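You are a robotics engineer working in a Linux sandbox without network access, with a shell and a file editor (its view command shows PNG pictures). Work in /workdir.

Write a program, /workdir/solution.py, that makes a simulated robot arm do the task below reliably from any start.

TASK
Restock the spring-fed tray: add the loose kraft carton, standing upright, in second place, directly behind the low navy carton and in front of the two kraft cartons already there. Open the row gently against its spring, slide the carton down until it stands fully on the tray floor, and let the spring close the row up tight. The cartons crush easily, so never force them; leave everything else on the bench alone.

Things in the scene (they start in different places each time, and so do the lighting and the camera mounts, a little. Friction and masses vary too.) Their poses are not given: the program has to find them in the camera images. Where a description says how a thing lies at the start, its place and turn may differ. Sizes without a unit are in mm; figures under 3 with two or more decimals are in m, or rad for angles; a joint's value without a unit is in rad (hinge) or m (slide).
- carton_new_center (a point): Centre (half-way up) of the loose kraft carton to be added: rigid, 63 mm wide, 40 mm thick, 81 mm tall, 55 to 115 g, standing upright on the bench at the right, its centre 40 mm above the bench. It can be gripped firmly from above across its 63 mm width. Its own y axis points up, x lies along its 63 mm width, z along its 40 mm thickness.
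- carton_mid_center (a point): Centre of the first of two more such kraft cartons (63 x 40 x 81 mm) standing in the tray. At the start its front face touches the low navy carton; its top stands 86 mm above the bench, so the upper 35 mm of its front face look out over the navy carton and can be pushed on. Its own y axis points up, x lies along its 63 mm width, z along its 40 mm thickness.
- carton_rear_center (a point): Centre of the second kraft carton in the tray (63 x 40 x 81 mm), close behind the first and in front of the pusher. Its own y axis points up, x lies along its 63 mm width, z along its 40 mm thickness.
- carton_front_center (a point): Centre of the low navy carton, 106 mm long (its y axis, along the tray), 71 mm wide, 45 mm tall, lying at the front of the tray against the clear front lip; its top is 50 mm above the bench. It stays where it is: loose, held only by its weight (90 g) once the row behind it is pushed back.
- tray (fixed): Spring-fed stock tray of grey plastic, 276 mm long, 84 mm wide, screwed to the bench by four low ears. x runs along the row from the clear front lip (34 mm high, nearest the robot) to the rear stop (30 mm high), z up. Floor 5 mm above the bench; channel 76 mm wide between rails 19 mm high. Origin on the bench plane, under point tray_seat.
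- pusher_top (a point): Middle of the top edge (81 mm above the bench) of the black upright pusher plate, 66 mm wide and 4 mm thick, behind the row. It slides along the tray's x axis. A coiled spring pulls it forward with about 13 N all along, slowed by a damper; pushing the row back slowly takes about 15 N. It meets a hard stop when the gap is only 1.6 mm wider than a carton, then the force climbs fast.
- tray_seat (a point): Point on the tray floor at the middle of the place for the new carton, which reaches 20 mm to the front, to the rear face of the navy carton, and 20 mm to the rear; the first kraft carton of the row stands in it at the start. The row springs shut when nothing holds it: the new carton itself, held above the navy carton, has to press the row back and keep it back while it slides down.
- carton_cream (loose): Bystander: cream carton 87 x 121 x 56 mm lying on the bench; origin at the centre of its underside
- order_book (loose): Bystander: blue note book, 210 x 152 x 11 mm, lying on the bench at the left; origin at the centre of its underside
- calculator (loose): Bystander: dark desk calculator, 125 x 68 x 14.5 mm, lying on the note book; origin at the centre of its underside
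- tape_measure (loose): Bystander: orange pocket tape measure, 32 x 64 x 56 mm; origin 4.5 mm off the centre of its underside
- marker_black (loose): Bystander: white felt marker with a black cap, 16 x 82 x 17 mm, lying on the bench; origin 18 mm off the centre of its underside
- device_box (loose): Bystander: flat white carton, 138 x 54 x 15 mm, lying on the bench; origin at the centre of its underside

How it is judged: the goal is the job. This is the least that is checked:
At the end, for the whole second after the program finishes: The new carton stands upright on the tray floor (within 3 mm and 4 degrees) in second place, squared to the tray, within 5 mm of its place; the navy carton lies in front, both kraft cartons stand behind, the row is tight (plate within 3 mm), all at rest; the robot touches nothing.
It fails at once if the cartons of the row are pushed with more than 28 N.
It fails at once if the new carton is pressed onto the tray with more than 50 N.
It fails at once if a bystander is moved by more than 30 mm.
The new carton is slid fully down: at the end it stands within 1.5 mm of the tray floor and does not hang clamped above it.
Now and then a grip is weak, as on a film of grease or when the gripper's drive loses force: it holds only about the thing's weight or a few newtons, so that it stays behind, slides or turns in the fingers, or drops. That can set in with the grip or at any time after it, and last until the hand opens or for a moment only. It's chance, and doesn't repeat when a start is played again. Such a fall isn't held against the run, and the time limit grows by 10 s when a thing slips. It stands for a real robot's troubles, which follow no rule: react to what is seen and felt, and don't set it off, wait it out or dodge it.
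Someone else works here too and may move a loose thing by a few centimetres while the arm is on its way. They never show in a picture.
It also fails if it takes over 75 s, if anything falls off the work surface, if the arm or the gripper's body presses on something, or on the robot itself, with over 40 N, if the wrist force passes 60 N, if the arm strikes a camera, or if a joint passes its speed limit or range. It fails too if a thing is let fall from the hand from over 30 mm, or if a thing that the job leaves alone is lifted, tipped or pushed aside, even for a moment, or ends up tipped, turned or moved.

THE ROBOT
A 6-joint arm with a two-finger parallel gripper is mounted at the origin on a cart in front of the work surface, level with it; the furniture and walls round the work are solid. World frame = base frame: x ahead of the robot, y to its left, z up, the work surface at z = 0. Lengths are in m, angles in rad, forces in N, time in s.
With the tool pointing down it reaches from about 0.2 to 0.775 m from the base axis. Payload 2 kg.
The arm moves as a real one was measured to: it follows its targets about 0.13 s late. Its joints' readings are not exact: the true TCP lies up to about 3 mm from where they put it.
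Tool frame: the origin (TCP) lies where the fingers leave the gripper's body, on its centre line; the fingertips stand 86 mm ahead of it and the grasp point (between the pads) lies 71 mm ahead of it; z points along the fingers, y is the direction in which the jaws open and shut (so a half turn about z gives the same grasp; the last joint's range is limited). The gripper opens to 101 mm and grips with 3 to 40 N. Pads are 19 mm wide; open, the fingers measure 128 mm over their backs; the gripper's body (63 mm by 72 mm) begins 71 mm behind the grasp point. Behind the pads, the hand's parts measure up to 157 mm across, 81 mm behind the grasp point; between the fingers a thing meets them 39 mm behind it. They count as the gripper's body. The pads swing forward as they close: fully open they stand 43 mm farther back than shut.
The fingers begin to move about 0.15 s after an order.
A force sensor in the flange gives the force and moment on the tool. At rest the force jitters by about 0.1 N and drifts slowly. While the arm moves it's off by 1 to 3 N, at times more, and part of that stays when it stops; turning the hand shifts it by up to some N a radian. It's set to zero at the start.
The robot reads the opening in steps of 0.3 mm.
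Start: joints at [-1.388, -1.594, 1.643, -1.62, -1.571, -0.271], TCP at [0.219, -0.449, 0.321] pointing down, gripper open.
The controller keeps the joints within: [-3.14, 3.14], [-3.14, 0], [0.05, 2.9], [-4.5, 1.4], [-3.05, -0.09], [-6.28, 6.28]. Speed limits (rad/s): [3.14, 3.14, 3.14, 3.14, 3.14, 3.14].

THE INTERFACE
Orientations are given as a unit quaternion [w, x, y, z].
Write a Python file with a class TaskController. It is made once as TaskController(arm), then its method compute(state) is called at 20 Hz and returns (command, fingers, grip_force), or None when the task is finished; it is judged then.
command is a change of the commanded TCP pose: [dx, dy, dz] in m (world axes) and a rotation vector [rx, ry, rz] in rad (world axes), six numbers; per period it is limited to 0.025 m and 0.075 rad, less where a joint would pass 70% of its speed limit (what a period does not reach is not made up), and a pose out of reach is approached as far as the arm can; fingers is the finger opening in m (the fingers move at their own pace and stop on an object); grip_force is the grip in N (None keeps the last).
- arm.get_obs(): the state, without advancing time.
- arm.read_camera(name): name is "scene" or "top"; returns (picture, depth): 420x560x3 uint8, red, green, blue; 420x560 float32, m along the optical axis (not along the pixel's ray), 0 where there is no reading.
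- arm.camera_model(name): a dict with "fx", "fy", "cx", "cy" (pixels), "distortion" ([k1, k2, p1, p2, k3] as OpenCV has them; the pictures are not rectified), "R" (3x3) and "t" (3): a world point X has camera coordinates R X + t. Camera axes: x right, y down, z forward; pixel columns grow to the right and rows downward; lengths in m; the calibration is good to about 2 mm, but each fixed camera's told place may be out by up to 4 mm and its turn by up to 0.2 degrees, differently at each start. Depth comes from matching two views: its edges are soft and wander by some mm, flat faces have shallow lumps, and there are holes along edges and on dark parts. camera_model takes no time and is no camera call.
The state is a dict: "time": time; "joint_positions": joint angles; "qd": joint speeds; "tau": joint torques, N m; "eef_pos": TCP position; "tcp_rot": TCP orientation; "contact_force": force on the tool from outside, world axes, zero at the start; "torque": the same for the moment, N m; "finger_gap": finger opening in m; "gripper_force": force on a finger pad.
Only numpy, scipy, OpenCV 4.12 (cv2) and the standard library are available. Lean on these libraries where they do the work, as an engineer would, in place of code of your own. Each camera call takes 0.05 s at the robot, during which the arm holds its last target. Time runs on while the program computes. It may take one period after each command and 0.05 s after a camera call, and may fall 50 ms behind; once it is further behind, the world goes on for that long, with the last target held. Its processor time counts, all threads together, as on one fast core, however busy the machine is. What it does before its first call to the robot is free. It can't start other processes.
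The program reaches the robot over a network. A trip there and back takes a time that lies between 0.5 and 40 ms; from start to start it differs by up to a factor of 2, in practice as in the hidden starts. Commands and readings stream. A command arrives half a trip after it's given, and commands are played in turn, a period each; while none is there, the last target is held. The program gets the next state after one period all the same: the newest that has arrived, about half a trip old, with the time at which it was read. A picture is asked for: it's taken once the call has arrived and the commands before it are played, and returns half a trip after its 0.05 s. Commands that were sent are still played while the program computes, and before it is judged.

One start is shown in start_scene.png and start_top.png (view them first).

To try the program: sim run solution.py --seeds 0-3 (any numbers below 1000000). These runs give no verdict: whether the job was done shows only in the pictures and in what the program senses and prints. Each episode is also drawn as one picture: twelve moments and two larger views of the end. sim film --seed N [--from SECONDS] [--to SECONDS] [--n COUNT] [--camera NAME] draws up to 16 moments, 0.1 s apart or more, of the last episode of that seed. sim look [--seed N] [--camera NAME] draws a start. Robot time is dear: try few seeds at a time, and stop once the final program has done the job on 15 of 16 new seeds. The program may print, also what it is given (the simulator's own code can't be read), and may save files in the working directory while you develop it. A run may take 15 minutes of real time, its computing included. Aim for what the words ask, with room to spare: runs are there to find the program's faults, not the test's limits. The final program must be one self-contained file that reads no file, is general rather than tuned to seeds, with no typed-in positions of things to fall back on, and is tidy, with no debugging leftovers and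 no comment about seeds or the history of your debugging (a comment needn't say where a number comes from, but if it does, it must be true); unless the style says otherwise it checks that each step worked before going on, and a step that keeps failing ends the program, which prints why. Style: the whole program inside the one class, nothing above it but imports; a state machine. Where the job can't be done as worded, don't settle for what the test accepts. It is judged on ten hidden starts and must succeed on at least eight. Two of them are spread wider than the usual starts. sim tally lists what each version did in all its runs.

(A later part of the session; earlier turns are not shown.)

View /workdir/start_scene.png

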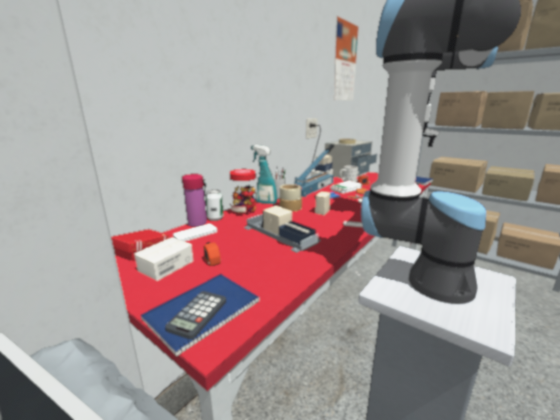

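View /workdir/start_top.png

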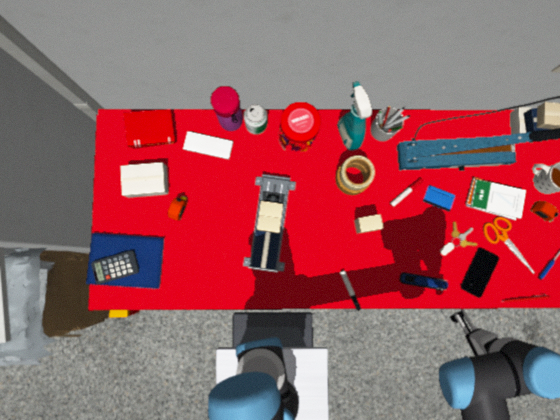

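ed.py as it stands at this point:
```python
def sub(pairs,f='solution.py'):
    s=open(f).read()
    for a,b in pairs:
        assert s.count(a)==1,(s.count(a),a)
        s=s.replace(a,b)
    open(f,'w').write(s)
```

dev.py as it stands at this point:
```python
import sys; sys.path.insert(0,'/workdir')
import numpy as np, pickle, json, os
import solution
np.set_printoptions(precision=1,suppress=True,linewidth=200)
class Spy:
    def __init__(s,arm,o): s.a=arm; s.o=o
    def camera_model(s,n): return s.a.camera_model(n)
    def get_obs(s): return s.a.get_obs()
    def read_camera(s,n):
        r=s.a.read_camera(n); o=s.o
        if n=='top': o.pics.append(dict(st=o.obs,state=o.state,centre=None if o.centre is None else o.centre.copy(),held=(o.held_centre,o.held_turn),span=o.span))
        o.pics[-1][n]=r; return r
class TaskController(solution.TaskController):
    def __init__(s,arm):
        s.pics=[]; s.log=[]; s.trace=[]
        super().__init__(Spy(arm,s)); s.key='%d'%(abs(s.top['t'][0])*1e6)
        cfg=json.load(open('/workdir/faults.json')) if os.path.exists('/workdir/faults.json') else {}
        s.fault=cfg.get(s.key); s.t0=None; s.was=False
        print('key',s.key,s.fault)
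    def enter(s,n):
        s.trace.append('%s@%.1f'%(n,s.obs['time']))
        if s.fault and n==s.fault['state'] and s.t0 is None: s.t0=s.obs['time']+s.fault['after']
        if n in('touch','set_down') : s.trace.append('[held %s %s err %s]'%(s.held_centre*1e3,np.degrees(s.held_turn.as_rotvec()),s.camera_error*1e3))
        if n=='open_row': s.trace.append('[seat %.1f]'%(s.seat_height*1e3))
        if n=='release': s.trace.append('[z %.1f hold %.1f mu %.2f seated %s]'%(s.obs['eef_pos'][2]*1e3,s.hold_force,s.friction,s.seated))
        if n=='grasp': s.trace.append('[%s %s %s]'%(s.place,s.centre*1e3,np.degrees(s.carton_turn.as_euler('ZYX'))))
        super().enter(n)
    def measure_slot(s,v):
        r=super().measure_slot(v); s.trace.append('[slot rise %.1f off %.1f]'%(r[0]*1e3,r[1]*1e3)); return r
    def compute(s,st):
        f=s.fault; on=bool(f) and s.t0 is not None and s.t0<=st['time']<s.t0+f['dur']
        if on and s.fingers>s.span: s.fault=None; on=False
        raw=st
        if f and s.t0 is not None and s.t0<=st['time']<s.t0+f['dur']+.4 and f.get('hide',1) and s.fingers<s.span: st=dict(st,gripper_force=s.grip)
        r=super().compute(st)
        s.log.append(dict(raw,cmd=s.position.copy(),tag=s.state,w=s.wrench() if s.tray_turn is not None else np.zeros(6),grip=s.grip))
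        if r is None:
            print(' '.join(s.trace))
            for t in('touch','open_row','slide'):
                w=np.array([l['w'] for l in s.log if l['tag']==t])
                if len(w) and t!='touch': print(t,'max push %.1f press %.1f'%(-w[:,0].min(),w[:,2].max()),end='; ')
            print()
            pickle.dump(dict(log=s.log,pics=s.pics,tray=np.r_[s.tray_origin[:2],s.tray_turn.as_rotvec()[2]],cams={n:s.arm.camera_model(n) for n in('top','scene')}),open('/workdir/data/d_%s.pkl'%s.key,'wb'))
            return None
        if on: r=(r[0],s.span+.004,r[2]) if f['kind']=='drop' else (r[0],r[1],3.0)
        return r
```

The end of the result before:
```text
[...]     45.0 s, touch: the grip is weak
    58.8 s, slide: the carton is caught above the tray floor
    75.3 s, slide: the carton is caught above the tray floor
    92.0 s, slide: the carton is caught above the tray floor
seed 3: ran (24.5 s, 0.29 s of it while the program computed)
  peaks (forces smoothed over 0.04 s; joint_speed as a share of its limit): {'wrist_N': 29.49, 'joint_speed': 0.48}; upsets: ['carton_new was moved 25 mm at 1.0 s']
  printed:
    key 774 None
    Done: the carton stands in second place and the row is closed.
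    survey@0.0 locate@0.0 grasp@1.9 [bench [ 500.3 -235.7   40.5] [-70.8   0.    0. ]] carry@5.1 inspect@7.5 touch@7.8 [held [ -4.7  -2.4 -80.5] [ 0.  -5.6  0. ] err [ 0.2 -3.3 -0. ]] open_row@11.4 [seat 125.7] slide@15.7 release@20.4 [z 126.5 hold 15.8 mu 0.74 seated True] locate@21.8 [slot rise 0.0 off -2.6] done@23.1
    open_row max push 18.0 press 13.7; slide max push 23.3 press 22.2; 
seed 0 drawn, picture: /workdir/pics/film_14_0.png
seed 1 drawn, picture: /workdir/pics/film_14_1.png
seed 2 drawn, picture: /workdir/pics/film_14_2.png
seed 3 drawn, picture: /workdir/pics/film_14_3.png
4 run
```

```bash
cd /workdir; cat > lg.py <<'E'
import pickle,sys,numpy as np
from scipy.spatial.transform import Rotation as Ro
np.set_printoptions(precision=2,suppress=True,linewidth=200,floatmode='fixed')
d=pickle.load(open('data/d_%s.pkl'%sys.argv[1],'rb')); T=d['tray']; R=Ro.from_euler('z',-T[2]); o=np.r_[T[:2],0]
for i,l in enumerate(d['log']):
    if float(sys.argv[3])<=l['time']<=float(sys.argv[4]) and i%int(sys.argv[2])==0:
        r=np.degrees((R*Ro.from_quat(l['tcp_rot'],scalar_first=True)*Ro.from_euler('x',np.pi)).as_rotvec())
        print('%.2f'%l['time'],l['tag'][:5],(R.apply(l['cmd']-o)*1e3)[[0,2]],R.apply(l['eef_pos']-o)*1e3,r[1:],l['w'],'%.1f %.1f'%(l['finger_gap']*1e3,l['gripper_force']))
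E
python3 lg.py 774 3 9 21
```

```text
9.06 touch [-47.26 193.00] [-50.28  -2.50 192.61] [-1.29  0.02] [-2.15  1.46 -1.13  0.04  0.03 -0.01] 62.4 43.9
9.21 touch [-47.26 193.00] [-47.60   2.65 192.88] [-0.17  0.03] [-2.76  0.47 -0.80 -0.01  0.02 -0.01] 62.9 12.7
9.36 touch [-47.26 191.90] [-47.31   3.31 192.93] [-0.01  0.01] [0.00 0.00 0.00 0.00 0.00 0.00] 62.9 12.7
9.51 touch [-47.26 188.60] [-47.25   3.34 192.24] [-0.00  0.00] [ 0.38  0.17  0.30 -0.01 -0.00 -0.00] 62.9 12.7
9.66 touch [-47.26 185.30] [-47.28   3.36 189.38] [0.01 0.00] [ 0.35  0.46  0.35 -0.01 -0.02  0.01] 62.9 12.7
9.81 touch [-47.26 182.00] [-47.29   3.36 186.11] [0.01 0.00] [ 0.31  0.39  0.22 -0.01 -0.01  0.01] 62.9 12.7
9.96 touch [-47.26 178.70] [-47.29   3.36 182.81] [0.01 0.00] [ 0.17  0.42  0.47 -0.01 -0.02  0.01] 62.9 12.7
10.11 touch [-47.26 175.40] [-47.29   3.36 179.52] [0.01 0.00] [ 0.42  0.84  0.02 -0.01 -0.01 -0.00] 62.9 12.7
10.26 touch [-47.26 173.70] [-47.28   3.36 176.22] [0.01 0.00] [ 0.37 -0.27  0.46 -0.02 -0.01 -0.01] 62.9 12.7
10.41 touch [-47.26 172.80] [-47.31   3.37 174.03] [0.02 0.00] [ 0.20  0.47 -0.12 -0.01 -0.00  0.00] 62.9 12.7
10.56 touch [-47.26 171.90] [-47.29   3.37 172.99] [0.01 0.00] [ 0.11  0.88  0.27 -0.01 -0.01  0.01] 62.9 12.7
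10.71 touch [-47.26 171.00] [-47.29   3.36 172.08] [0.01 0.00] [ 0.26  0.47  0.38 -0.00 -0.01  0.01] 62.9 12.7
10.86 touch [-47.26 170.70] [-47.16   3.30 171.49] [-0.03  0.00] [-2.11  1.54 10.74  0.63  0.87  0.03] 62.9 8.5
11.01 touch [-47.26 171.61] [-47.03   3.22 171.32] [-0.06  0.00] [-2.57  2.51 13.89  0.78  0.98 -0.03] 63.2 7.3
11.16 touch [-47.26 174.20] [-47.15   3.27 171.85] [-0.04  0.00] [ 0.54  0.31 -0.05 -0.07 -0.07  0.00] 62.4 43.9
11.31 touch [-47.26 174.20] [-47.27   3.34 173.71] [0.00 0.00] [ 0.35  0.48 -0.47 -0.02 -0.01  0.00] 62.4 43.9
11.46 open_ [-44.56 174.20] [-47.13   3.35 174.11] [ 0.00 -0.00] [-0.18 -0.20 -0.18  0.01  0.04  0.00] 62.4 43.9
11.61 open_ [-41.86 174.20] [-45.22   3.36 174.15] [ 0.01 -0.00] [-0.11  0.18  0.18  0.02  0.01 -0.00] 62.4 43.9
11.76 open_ [-39.16 174.20] [-42.60   3.36 174.14] [ 0.01 -0.00] [-0.28 -0.09  0.06 -0.00 -0.00  0.00] 62.4 43.9
11.91 open_ [-36.46 174.20] [-39.91   3.36 174.14] [0.01 0.00] [ 0.12 -0.03 -0.07  0.01 -0.00  0.00] 62.4 43.9
12.06 open_ [-33.76 174.20] [-37.21   3.36 174.14] [0.01 0.00] [-0.35 -0.08  0.45  0.00 -0.00  0.00] 62.4 43.9
12.21 open_ [-31.06 174.20] [-34.51   3.36 174.13] [0.01 0.00] [-0.51  0.26  0.60  0.01  0.01 -0.00] 62.4 43.9
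12.36 open_ [-28.55 174.23] [-32.65   3.33 173.93] [ 0.18 -0.00] [-16.37   1.37  13.12   0.51   5.46   0.11] 62.4 44.7
12.51 open_ [-26.15 174.32] [-30.36   3.34 173.96] [0.14 0.00] [-18.05   1.88  12.36   0.59   5.73   0.11] 62.4 44.8
12.66 open_ [-23.75 174.37] [-27.96   3.34 173.95] [-0.02  0.02] [-16.65   1.10  10.08   0.43   5.44   0.10] 62.4 44.7
12.81 open_ [-21.35 174.41] [-25.57   3.34 173.94] [-0.18  0.03] [-16.39   1.06   9.35   0.33   5.29   0.09] 62.4 44.6
12.96 open_ [-18.95 174.42] [-23.18   3.34 173.92] [-0.35  0.04] [-15.57   0.76   7.80   0.27   5.21   0.08] 62.4 44.5
13.11 open_ [-16.55 174.42] [-20.80   3.33 173.91] [-0.52  0.05] [-15.79   0.48   7.19   0.21   5.20   0.07] 62.4 44.4
13.26 open_ [-13.95 174.42] [-18.42   3.33 173.87] [-0.68  0.06] [-16.06   0.17   6.48   0.18   5.24   0.06] 62.4 44.4
13.41 open_ [-11.25 174.42] [-15.91   3.32 173.85] [-0.77  0.07] [-15.57   0.28   6.58   0.17   5.29   0.05] 62.4 44.3
13.56 open_ [ -8.55 174.42] [-13.23   3.31 173.84] [-0.78  0.07] [-15.81   0.69   6.19   0.15   5.32   0.04] 62.4 44.3
13.71 open_ [ -5.85 174.42] [-10.55   3.31 173.83] [-0.78  0.08] [-15.69   0.36   6.57   0.13   5.33   0.02] 62.4 44.3
13.86 open_ [ -3.15 174.42] [ -7.85   3.30 173.83] [-0.77  0.08] [-15.82   0.04   6.57   0.10   5.35   0.01] 62.4 44.3
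14.01 open_ [ -0.45 174.42] [ -5.16   3.29 173.83] [-0.77  0.09] [-15.84   0.38   6.71   0.07   5.36   0.01] 62.4 44.3
14.16 open_ [  2.25 174.42] [ -2.47   3.28 173.82] [-0.77  0.09] [-16.12   0.63   6.65   0.03   5.36   0.00] 62.4 44.3
14.31 open_ [  4.95 174.42] [  0.23   3.28 173.82] [-0.77  0.09] [-15.70   0.38   6.07   0.04   5.38   0.00] 62.4 44.3
14.46 open_ [  6.87 174.42] [  2.92   3.28 173.81] [-0.77  0.09] [-15.89   0.17   6.30   0.03   5.39  -0.00] 62.4 44.3
14.61 open_ [  7.25 174.42] [  5.13   3.27 173.80] [-0.77  0.09] [-15.33   0.32   5.70  -0.00   5.16  -0.01] 62.4 44.2
14.76 open_ [  7.62 174.42] [  5.86   3.28 173.80] [-0.78  0.09] [-15.31   0.25   5.11  -0.04   5.05  -0.01] 62.4 44.2
14.91 open_ [  8.00 174.42] [  6.27   3.28 173.80] [-0.78  0.09] [-15.19   0.20   5.20  -0.03   5.03  -0.00] 62.4 44.2
15.06 open_ [  8.37 174.42] [  6.65   3.28 173.79] [-0.78  0.09] [-15.29  -0.05   5.29  -0.04   5.04  -0.00] 62.4 44.2
15.21 open_ [  8.75 174.42] [  7.02   3.28 173.80] [-0.78  0.09] [-15.20   0.08   5.21  -0.05   5.04  -0.01] 62.4 44.2
15.36 open_ [  9.12 174.42] [  7.40   3.28 173.79] [-0.78  0.09] [-15.09  -0.05   5.37  -0.04   5.04  -0.00] 62.4 44.2
15.51 open_ [  9.50 174.42] [  7.77   3.28 173.79] [-0.78  0.08] [-14.74  -0.08   5.05  -0.04   5.04  -0.00] 62.4 44.2
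15.66 slide [  9.71 174.27] [  7.99   3.27 173.80] [-0.75  0.08] [-18.56   0.19   9.02   0.16   6.23   0.02] 62.4 44.4
15.81 slide [  9.48 173.82] [  8.11   3.27 173.76] [-0.73  0.08] [-21.97   1.10  13.37   0.43   7.29   0.04] 62.4 44.8
15.96 slide [  9.11 173.37] [  8.02   3.22 173.63] [-0.75  0.09] [-22.35   1.32  15.46   0.54   7.39   0.05] 62.4 45.1
16.11 slide [  8.91 172.92] [  7.85   3.21 173.18] [-0.78  0.09] [-19.56   0.57  13.24   0.29   6.48   0.03] 62.4 45.0
16.26 slide [  8.84 172.47] [  7.74   3.19 172.76] [-0.80  0.09] [-17.41   0.25  12.64   0.17   5.87   0.02] 62.4 44.9
16.41 slide [  8.83 172.02] [  7.70   3.18 172.32] [-0.81  0.09] [-16.86  -0.04  11.97   0.11   5.63   0.03] 62.4 44.8
16.56 slide [  8.84 171.57] [  7.69   3.17 171.87] [-0.81  0.09] [-16.84   0.11  11.68   0.08   5.60   0.02] 62.4 44.8
16.71 slide [  8.85 171.12] [  7.69   3.16 171.42] [-0.81  0.09] [-16.76  -0.09  11.83   0.07   5.62   0.03] 62.4 44.8
16.86 slide [  8.84 170.67] [  7.69   3.17 170.96] [-0.81  0.09] [-17.06   0.09  11.75   0.07   5.66   0.02] 62.4 44.8
17.01 slide [  8.84 170.22] [  7.69   3.16 170.52] [-0.81  0.09] [-16.94   0.21  12.26   0.05   5.65   0.02] 62.4 44.8
17.16 slide [  8.86 169.77] [  7.69   3.15 170.06] [-0.81  0.09] [-16.54   0.24  12.07   0.04   5.65   0.02] 62.4 44.8
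17.31 slide [  8.88 169.32] [  7.69   3.15 169.62] [-0.81  0.08] [-16.45   0.50  12.26   0.04   5.69   0.02] 62.4 44.8
17.46 slide [  8.87 168.87] [  7.70   3.16 169.16] [-0.81  0.09] [-16.93   0.35  12.33   0.05   5.73   0.04] 62.4 44.8
17.61 slide [  8.87 168.42] [  7.69   3.15 168.71] [-0.81  0.08] [-16.82   0.26  12.39   0.05   5.74   0.03] 62.4 44.8
17.76 slide [  8.87 165.42] [  7.70   3.14 168.15] [-0.81  0.08] [-16.75   0.57  12.79   0.08   5.85   0.03] 62.4 44.8
17.91 slide [  8.85 162.42] [  7.68   3.14 165.87] [-0.81  0.08] [-17.33   0.23  12.34   0.00   5.82   0.02] 62.4 44.8
18.06 slide [  8.83 159.42] [  7.67   3.13 162.93] [-0.81  0.08] [-17.24  -0.24  12.22  -0.02   5.80   0.02] 62.4 44.8
18.21 slide [  8.83 156.42] [  7.64   3.13 159.93] [-0.81  0.08] [-16.48  -0.39  12.70  -0.02   5.78   0.03] 62.4 44.8
18.36 slide [  8.84 153.42] [  7.63   3.13 156.92] [-0.80  0.08] [-16.64   0.26  12.76  -0.01   5.81   0.03] 62.4 44.8
18.51 slide [  8.83 150.42] [  7.62   3.14 153.92] [-0.80  0.08] [-16.90  -0.47  12.82   0.00   5.88   0.03] 62.4 44.8
18.66 slide [  8.81 147.42] [  7.60   3.14 150.91] [-0.80  0.08] [-17.37   0.39  12.60   0.00   5.90   0.04] 62.4 44.8
18.81 slide [  8.78 144.42] [  7.59   3.14 147.91] [-0.80  0.08] [-17.16   0.26  12.49  -0.00   5.87   0.04] 62.4 44.8
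18.96 slide [  8.77 141.42] [  7.56   3.15 144.90] [-0.80  0.08] [-17.01   0.16  12.68  -0.00   5.81   0.03] 62.4 44.8
19.11 slide [  8.74 138.42] [  7.55   3.15 141.89] [-0.80  0.09] [-17.22   0.12  12.55   0.01   5.79   0.04] 62.4 44.8
19.26 slide [  8.73 135.42] [  7.53   3.15 138.89] [-0.80  0.08] [-17.33  -0.08  13.01   0.00   5.77   0.04] 62.4 44.8
19.41 slide [  8.71 132.42] [  7.52   3.15 135.88] [-0.80  0.08] [-17.08  -0.24  12.66   0.00   5.75   0.04] 62.4 44.8
19.56 slide [  8.72 129.42] [  7.50   3.16 132.87] [-0.80  0.09] [-16.54  -0.01  12.41   0.01   5.72   0.04] 62.4 44.8
19.71 slide [  8.71 127.32] [  7.49   3.17 129.87] [-0.80  0.09] [-16.79   0.06  12.45   0.02   5.73   0.05] 62.4 44.8
19.86 slide [  8.74 127.02] [  7.48   3.18 127.43] [-0.80  0.08] [-16.21   0.12  12.13  -0.01   5.61   0.05] 62.4 44.8
20.01 slide [  8.74 126.72] [  7.49   3.19 126.76] [-0.80  0.09] [-16.84   0.71  12.95   0.06   5.77   0.05] 62.4 44.8
20.16 slide [  8.69 126.56] [  7.50   3.19 126.56] [-0.80  0.09] [-19.98   1.61  19.01   0.53   6.65   0.05] 62.4 45.3
20.31 slide [  8.69 126.56] [  7.50   3.17 126.53] [-0.82  0.09] [-21.36   1.96  22.22   0.75   7.02   0.04] 62.4 45.5
20.46 relea [  8.69 126.56] [  7.49   3.17 126.53] [-0.82  0.09] [-20.92   2.15  21.81   0.75   7.03   0.04] 62.4 45.5
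20.61 relea [  8.69 126.56] [  8.04   3.28 126.51] [-0.93  0.09] [0.08 0.56 2.66 0.06 0.08 0.00] 65.5 0.0
20.76 relea [  8.69 126.56] [  8.70   3.29 126.59] [-1.03  0.10] [-0.02 -0.03  1.66  0.00  0.02  0.00] 78.9 0.0
20.91 relea [  8.67 127.84] [  8.69   3.30 126.55] [-1.03  0.10] [ 0.02 -0.02  1.48 -0.00  0.03  0.01] 78.9 0.0
```

```bash
cd /workdir; cat > e.py <<'E'
from ed import sub
sub([('''        if r is None:
''','''        if st['time']>s.limit: r=None
        if r is None:
'''),("s.t0=None; s.was","s.limit=cfg.get('limit',74); s.t0=None; s.was")],'dev.py')
E
python3 e.py; echo '{"limit":18}' > faults.json; sim run dev.py --seeds 0;  python3 lg.py 1731 2 10 17.2
```

```text
seed 0: ran (19.34 s, 0.28 s of it while the program computed)
  peaks (forces smoothed over 0.04 s; joint_speed as a share of its limit): {'wrist_N': 25.79, 'joint_speed': 0.48}
  printed:
    key 1731 None
    16.7 s, slide: the carton is caught above the tray floor
    survey@0.0 locate@0.0 grasp@2.0 [bench [ 487.9 -390.3   40.5] [61.6  0.   0. ]] carry@5.1 inspect@8.1 touch@8.4 [held [  2.8  -4.5 -79.4] [ 0.  -0.2 -0. ] err [ 0.1  0.4 -0. ]] open_row@11.9 [seat 125.7] slide@16.6 set_down@17.9 [held [  2.8  -4.5 -79.4] [ 0.  -0.2 -0. ] err [ 0.1  0.4 -0. ]]
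    open_row max push 17.9 press 8.4; slide max push 23.9 press 12.7; 
seed 0 drawn, picture: /workdir/pics/film_15_0.png
1 run
10.07 touch [-54.81 188.60] [-54.80  -0.47 192.38] [-0.00  0.00] [ 0.04  0.01  0.21  0.01 -0.01 -0.01] 62.9 12.6
10.17 touch [-54.81 186.40] [-54.82  -0.47 190.61] [ 0.00 -0.00] [-0.18  0.63  0.13  0.01 -0.01  0.00] 62.9 12.6
10.27 touch [-54.81 184.20] [-54.83  -0.47 188.49] [ 0.01 -0.00] [-0.06  0.28 -0.17  0.00 -0.00  0.00] 62.9 12.6
10.37 touch [-54.81 182.00] [-54.83  -0.47 186.31] [ 0.01 -0.00] [-0.19  0.16  0.30  0.02  0.00 -0.00] 62.9 12.6
10.47 touch [-54.81 179.80] [-54.84  -0.47 184.11] [ 0.01 -0.00] [ 0.23  1.11  0.20  0.03 -0.01  0.01] 62.9 12.6
10.57 touch [-54.81 177.60] [-54.84  -0.47 181.91] [ 0.01 -0.00] [-0.08  0.26  0.20  0.03  0.01  0.00] 62.9 12.6
10.67 touch [-54.81 175.40] [-54.83  -0.47 179.72] [ 0.01 -0.00] [ 0.48  0.48  0.58  0.02 -0.01  0.01] 62.9 12.6
10.77 touch [-54.81 174.00] [-54.83  -0.47 177.52] [ 0.01 -0.00] [-0.38  0.49  0.56  0.02  0.00 -0.00] 62.9 12.6
10.87 touch [-54.81 173.40] [-54.85  -0.47 175.39] [ 0.01 -0.00] [-0.25  0.48  0.26  0.03  0.01  0.00] 62.9 12.6
10.97 touch [-54.81 172.80] [-54.86  -0.47 174.11] [ 0.01 -0.00] [-0.09  0.75  0.03  0.02 -0.01 -0.00] 62.9 12.6
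11.07 touch [-54.81 172.20] [-54.84  -0.47 173.38] [ 0.01 -0.00] [-0.00  0.74 -0.11  0.02 -0.00  0.00] 62.9 12.6
11.17 touch [-54.81 171.60] [-54.84  -0.47 172.75] [ 0.01 -0.00] [-0.47  0.37 -0.13  0.01  0.01 -0.00] 62.9 12.6
11.27 touch [-54.81 171.00] [-54.84  -0.47 172.15] [ 0.01 -0.00] [-0.36  0.41 -0.11  0.01  0.00  0.00] 62.9 12.6
11.37 touch [-54.81 170.70] [-54.81  -0.47 171.58] [ 0.00 -0.00] [-0.64 -0.13  3.33 -0.05  0.07  0.01] 62.9 11.4
11.47 touch [-54.81 170.70] [-54.66  -0.52 171.37] [-0.04 -0.00] [-3.37 -1.05  9.91 -0.39  0.98  0.00] 63.2 8.4
11.57 touch [-54.81 171.61] [-54.61  -0.55 171.30] [-0.06 -0.00] [-3.92 -1.11 11.81 -0.48  1.21 -0.01] 63.2 7.8
11.67 touch [-54.81 174.20] [-54.60  -0.55 171.56] [-0.08 -0.00] [-5.00 -1.68 13.16 -0.55  1.51 -0.02] 62.6 38.4
11.77 touch [-54.81 174.20] [-54.85  -0.49 172.31] [-0.00 -0.00] [-0.17  0.23 -0.44  0.03  0.02  0.00] 62.4 43.8
11.87 touch [-54.81 174.20] [-54.80  -0.47 173.68] [-0.00 -0.00] [-0.19  0.26 -0.36  0.01 -0.01  0.01] 62.4 43.8
11.97 open_ [-53.01 174.20] [-54.82  -0.46 174.06] [0.00 0.00] [-0.27  0.18 -0.20  0.00 -0.00  0.00] 62.4 43.8
12.07 open_ [-51.21 174.20] [-54.33  -0.49 174.14] [0.01 0.00] [-0.01 -0.19 -0.25  0.00  0.02 -0.00] 62.4 43.8
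12.17 open_ [-49.41 174.20] [-52.90  -0.48 174.16] [ 0.01 -0.00] [-0.60 -0.10 -0.28  0.01  0.01  0.00] 62.4 43.8
12.27 open_ [-47.61 174.20] [-51.19  -0.47 174.16] [ 0.01 -0.00] [-1.16 -0.21 -0.05  0.01  0.03  0.01] 62.4 43.8
12.37 open_ [-45.81 174.20] [-49.40  -0.47 174.16] [0.01 0.00] [-0.91  0.23  0.28  0.01  0.03  0.01] 62.4 43.8
12.47 open_ [-44.01 174.20] [-47.61  -0.47 174.16] [ 0.01 -0.00] [-1.07  0.35  0.20  0.01  0.01  0.01] 62.4 43.8
12.57 open_ [-42.21 174.20] [-45.81  -0.47 174.15] [ 0.01 -0.00] [-0.84  0.48  0.01  0.01  0.01  0.00] 62.4 43.8
12.67 open_ [-40.41 174.20] [-44.01  -0.47 174.15] [ 0.01 -0.00] [-1.05 -0.25 -0.02  0.02  0.01  0.01] 62.4 43.8
12.77 open_ [-38.61 174.20] [-42.21  -0.47 174.16] [ 0.01 -0.00] [-0.80  0.16  0.25  0.03  0.02  0.01] 62.4 43.8
12.87 open_ [-36.91 174.19] [-40.97  -0.40 173.94] [0.11 0.02] [-11.39  -0.48   5.89  -0.00   3.53   0.26] 62.4 44.1
12.97 open_ [-35.31 174.21] [-39.83  -0.30 173.67] [0.22 0.04] [-16.06  -0.65   8.39   0.01   5.16   0.32] 62.4 44.3
13.07 open_ [-33.71 174.22] [-38.21  -0.30 173.65] [0.16 0.06] [-16.02  -0.16   8.13  -0.03   5.20   0.32] 62.4 44.3
13.17 open_ [-32.11 174.22] [-36.61  -0.31 173.64] [0.06 0.08] [-16.66  -0.35   7.79  -0.05   5.20   0.31] 62.4 44.3
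13.27 open_ [-30.51 174.22] [-35.02  -0.31 173.61] [-0.05  0.11] [-16.60  -0.60   6.75  -0.05   5.17   0.31] 62.4 44.3
13.37 open_ [-28.91 174.22] [-33.43  -0.32 173.59] [-0.16  0.14] [-16.59  -0.45   6.69  -0.03   5.17   0.31] 62.4 44.2
13.47 open_ [-27.31 174.21] [-31.85  -0.33 173.57] [-0.27  0.17] [-16.85  -0.11   6.27  -0.00   5.18   0.32] 62.4 44.2
13.57 open_ [-25.70 174.20] [-30.26  -0.33 173.54] [-0.38  0.20] [-16.68  -0.18   5.98   0.02   5.19   0.32] 62.4 44.2
13.67 open_ [-24.10 174.18] [-28.67  -0.33 173.51] [-0.49  0.23] [-15.96  -0.13   5.70   0.03   5.21   0.32] 62.4 44.2
13.77 open_ [-22.40 174.19] [-27.11  -0.34 173.48] [-0.59  0.26] [-16.51  -0.08   6.26   0.02   5.39   0.31] 62.4 44.2
13.87 open_ [-20.60 174.22] [-25.53  -0.35 173.45] [-0.70  0.29] [-16.99  -0.03   6.42   0.03   5.46   0.30] 62.4 44.2
13.97 open_ [-18.80 174.26] [-23.83  -0.36 173.44] [-0.74  0.32] [-17.29  -0.15   6.18   0.03   5.47   0.30] 62.4 44.2
14.07 open_ [-17.00 174.28] [-22.05  -0.37 173.45] [-0.75  0.34] [-16.81   0.37   5.61   0.04   5.45   0.27] 62.4 44.1
14.17 open_ [-15.20 174.31] [-20.27  -0.37 173.46] [-0.75  0.37] [-16.66   0.44   5.51   0.06   5.43   0.23] 62.4 44.1
14.27 open_ [-13.40 174.33] [-18.47  -0.38 173.47] [-0.75  0.39] [-16.81  -0.17   5.01   0.07   5.42   0.22] 62.4 44.1
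14.37 open_ [-11.60 174.35] [-16.69  -0.38 173.47] [-0.74  0.41] [-16.62   0.31   4.74   0.09   5.41   0.18] 62.4 44.1
14.47 open_ [ -9.80 174.36] [-14.90  -0.38 173.47] [-0.74  0.43] [-16.15   0.17   4.64   0.11   5.40   0.17] 62.4 44.1
14.57 open_ [ -8.00 174.38] [-13.10  -0.38 173.48] [-0.74  0.45] [-16.34   0.08   4.48   0.13   5.41   0.14] 62.4 44.1
14.67 open_ [ -6.20 174.39] [-11.31  -0.38 173.49] [-0.74  0.46] [-16.22   0.50   4.07   0.18   5.40   0.11] 62.4 44.0
14.77 open_ [ -4.40 174.40] [ -9.52  -0.38 173.48] [-0.73  0.48] [-16.19   0.88   4.03   0.21   5.39   0.10] 62.4 44.0
14.87 open_ [ -2.60 174.41] [ -7.73  -0.38 173.49] [-0.73  0.49] [-16.46   0.60   3.58   0.22   5.39   0.08] 62.4 44.0
14.97 open_ [ -1.58 174.41] [ -5.93  -0.38 173.49] [-0.73  0.50] [-16.45   0.67   3.91   0.26   5.40   0.08] 62.4 44.0
15.07 open_ [ -1.33 174.42] [ -4.21  -0.37 173.49] [-0.73  0.50] [-16.17   0.87   3.53   0.29   5.31   0.07] 62.4 44.0
15.17 open_ [ -1.08 174.42] [ -3.29  -0.37 173.48] [-0.74  0.51] [-15.92   0.76   3.08   0.31   5.13   0.07] 62.4 44.0
15.27 open_ [ -0.83 174.42] [ -2.88  -0.37 173.48] [-0.74  0.52] [-15.30   0.71   2.91   0.32   5.08   0.05] 62.4 44.0
15.37 open_ [ -0.58 174.42] [ -2.59  -0.37 173.48] [-0.74  0.52] [-15.49   0.85   2.52   0.31   5.06   0.05] 62.4 43.9
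15.47 open_ [ -0.33 174.42] [ -2.34  -0.38 173.48] [-0.74  0.53] [-15.28   0.68   2.55   0.32   5.06   0.03] 62.4 43.9
15.57 open_ [ -0.08 174.42] [ -2.08  -0.38 173.48] [-0.74  0.53] [-15.21   0.71   2.57   0.32   5.07   0.03] 62.4 43.9
15.67 open_ [  0.17 174.42] [ -1.83  -0.38 173.48] [-0.74  0.54] [-15.10   0.79   2.36   0.32   5.06   0.02] 62.4 43.9
15.77 open_ [  0.42 174.42] [ -1.58  -0.38 173.49] [-0.74  0.54] [-15.00   0.80   2.71   0.33   5.05   0.02] 62.4 43.9
15.87 open_ [  0.67 174.42] [ -1.33  -0.38 173.49] [-0.74  0.54] [-15.34   1.12   2.54   0.33   5.06   0.02] 62.4 43.9
15.97 open_ [  0.92 174.42] [ -1.09  -0.38 173.48] [-0.74  0.54] [-15.21   1.24   2.42   0.34   5.07   0.02] 62.4 43.9
16.07 open_ [  1.17 174.42] [ -0.83  -0.38 173.48] [-0.74  0.55] [-15.09   0.99   2.32   0.35   5.07   0.01] 62.4 43.9
16.17 open_ [  1.42 174.42] [ -0.59  -0.38 173.48] [-0.74  0.55] [-15.27   1.14   2.56   0.35   5.07   0.02] 62.4 43.9
16.27 open_ [  1.67 174.42] [ -0.33  -0.38 173.48] [-0.74  0.55] [-15.23   0.85   2.75   0.35   5.07   0.01] 62.4 43.9
16.37 open_ [  1.92 174.42] [ -0.09  -0.38 173.48] [-0.74  0.55] [-15.43   0.97   2.76   0.35   5.08   0.01] 62.4 43.9
16.47 open_ [  2.17 174.42] [  0.15  -0.38 173.48] [-0.73  0.55] [-16.68   0.94   3.61   0.34   5.42   0.01] 62.4 43.9
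16.57 slide [  2.27 174.27] [  0.26  -0.37 173.49] [-0.71  0.55] [-18.87   1.13   5.94   0.26   6.20  -0.01] 62.4 44.1
16.67 slide [  2.14 173.97] [  0.37  -0.36 173.49] [-0.69  0.56] [-21.50   0.71   8.28   0.19   6.97  -0.02] 62.4 44.2
16.77 slide [  1.81 173.96] [  0.36  -0.35 173.42] [-0.69  0.56] [-23.61   0.21  11.56   0.10   7.59  -0.03] 62.4 44.5
16.87 slide [ -0.66 173.96] [  0.29  -0.34 173.37] [-0.71  0.56] [-23.50   0.46  12.51   0.07   7.57  -0.04] 62.4 44.7
16.97 slide [ -5.14 173.96] [ -0.17  -0.32 173.34] [-0.77  0.56] [-12.56   0.90   2.56   0.40   4.21   0.01] 62.4 44.0
17.07 slide [-11.15 173.96] [ -2.45  -0.37 173.24] [-0.81  0.55] [-10.41   1.34   1.98   0.53   3.72   0.04] 62.4 43.9
17.17 slide [-18.24 173.96] [ -6.77  -0.40 173.24] [-0.82  0.55] [-9.44  1.35  1.25  0.49  3.40  0.03] 62.4 43.8
```

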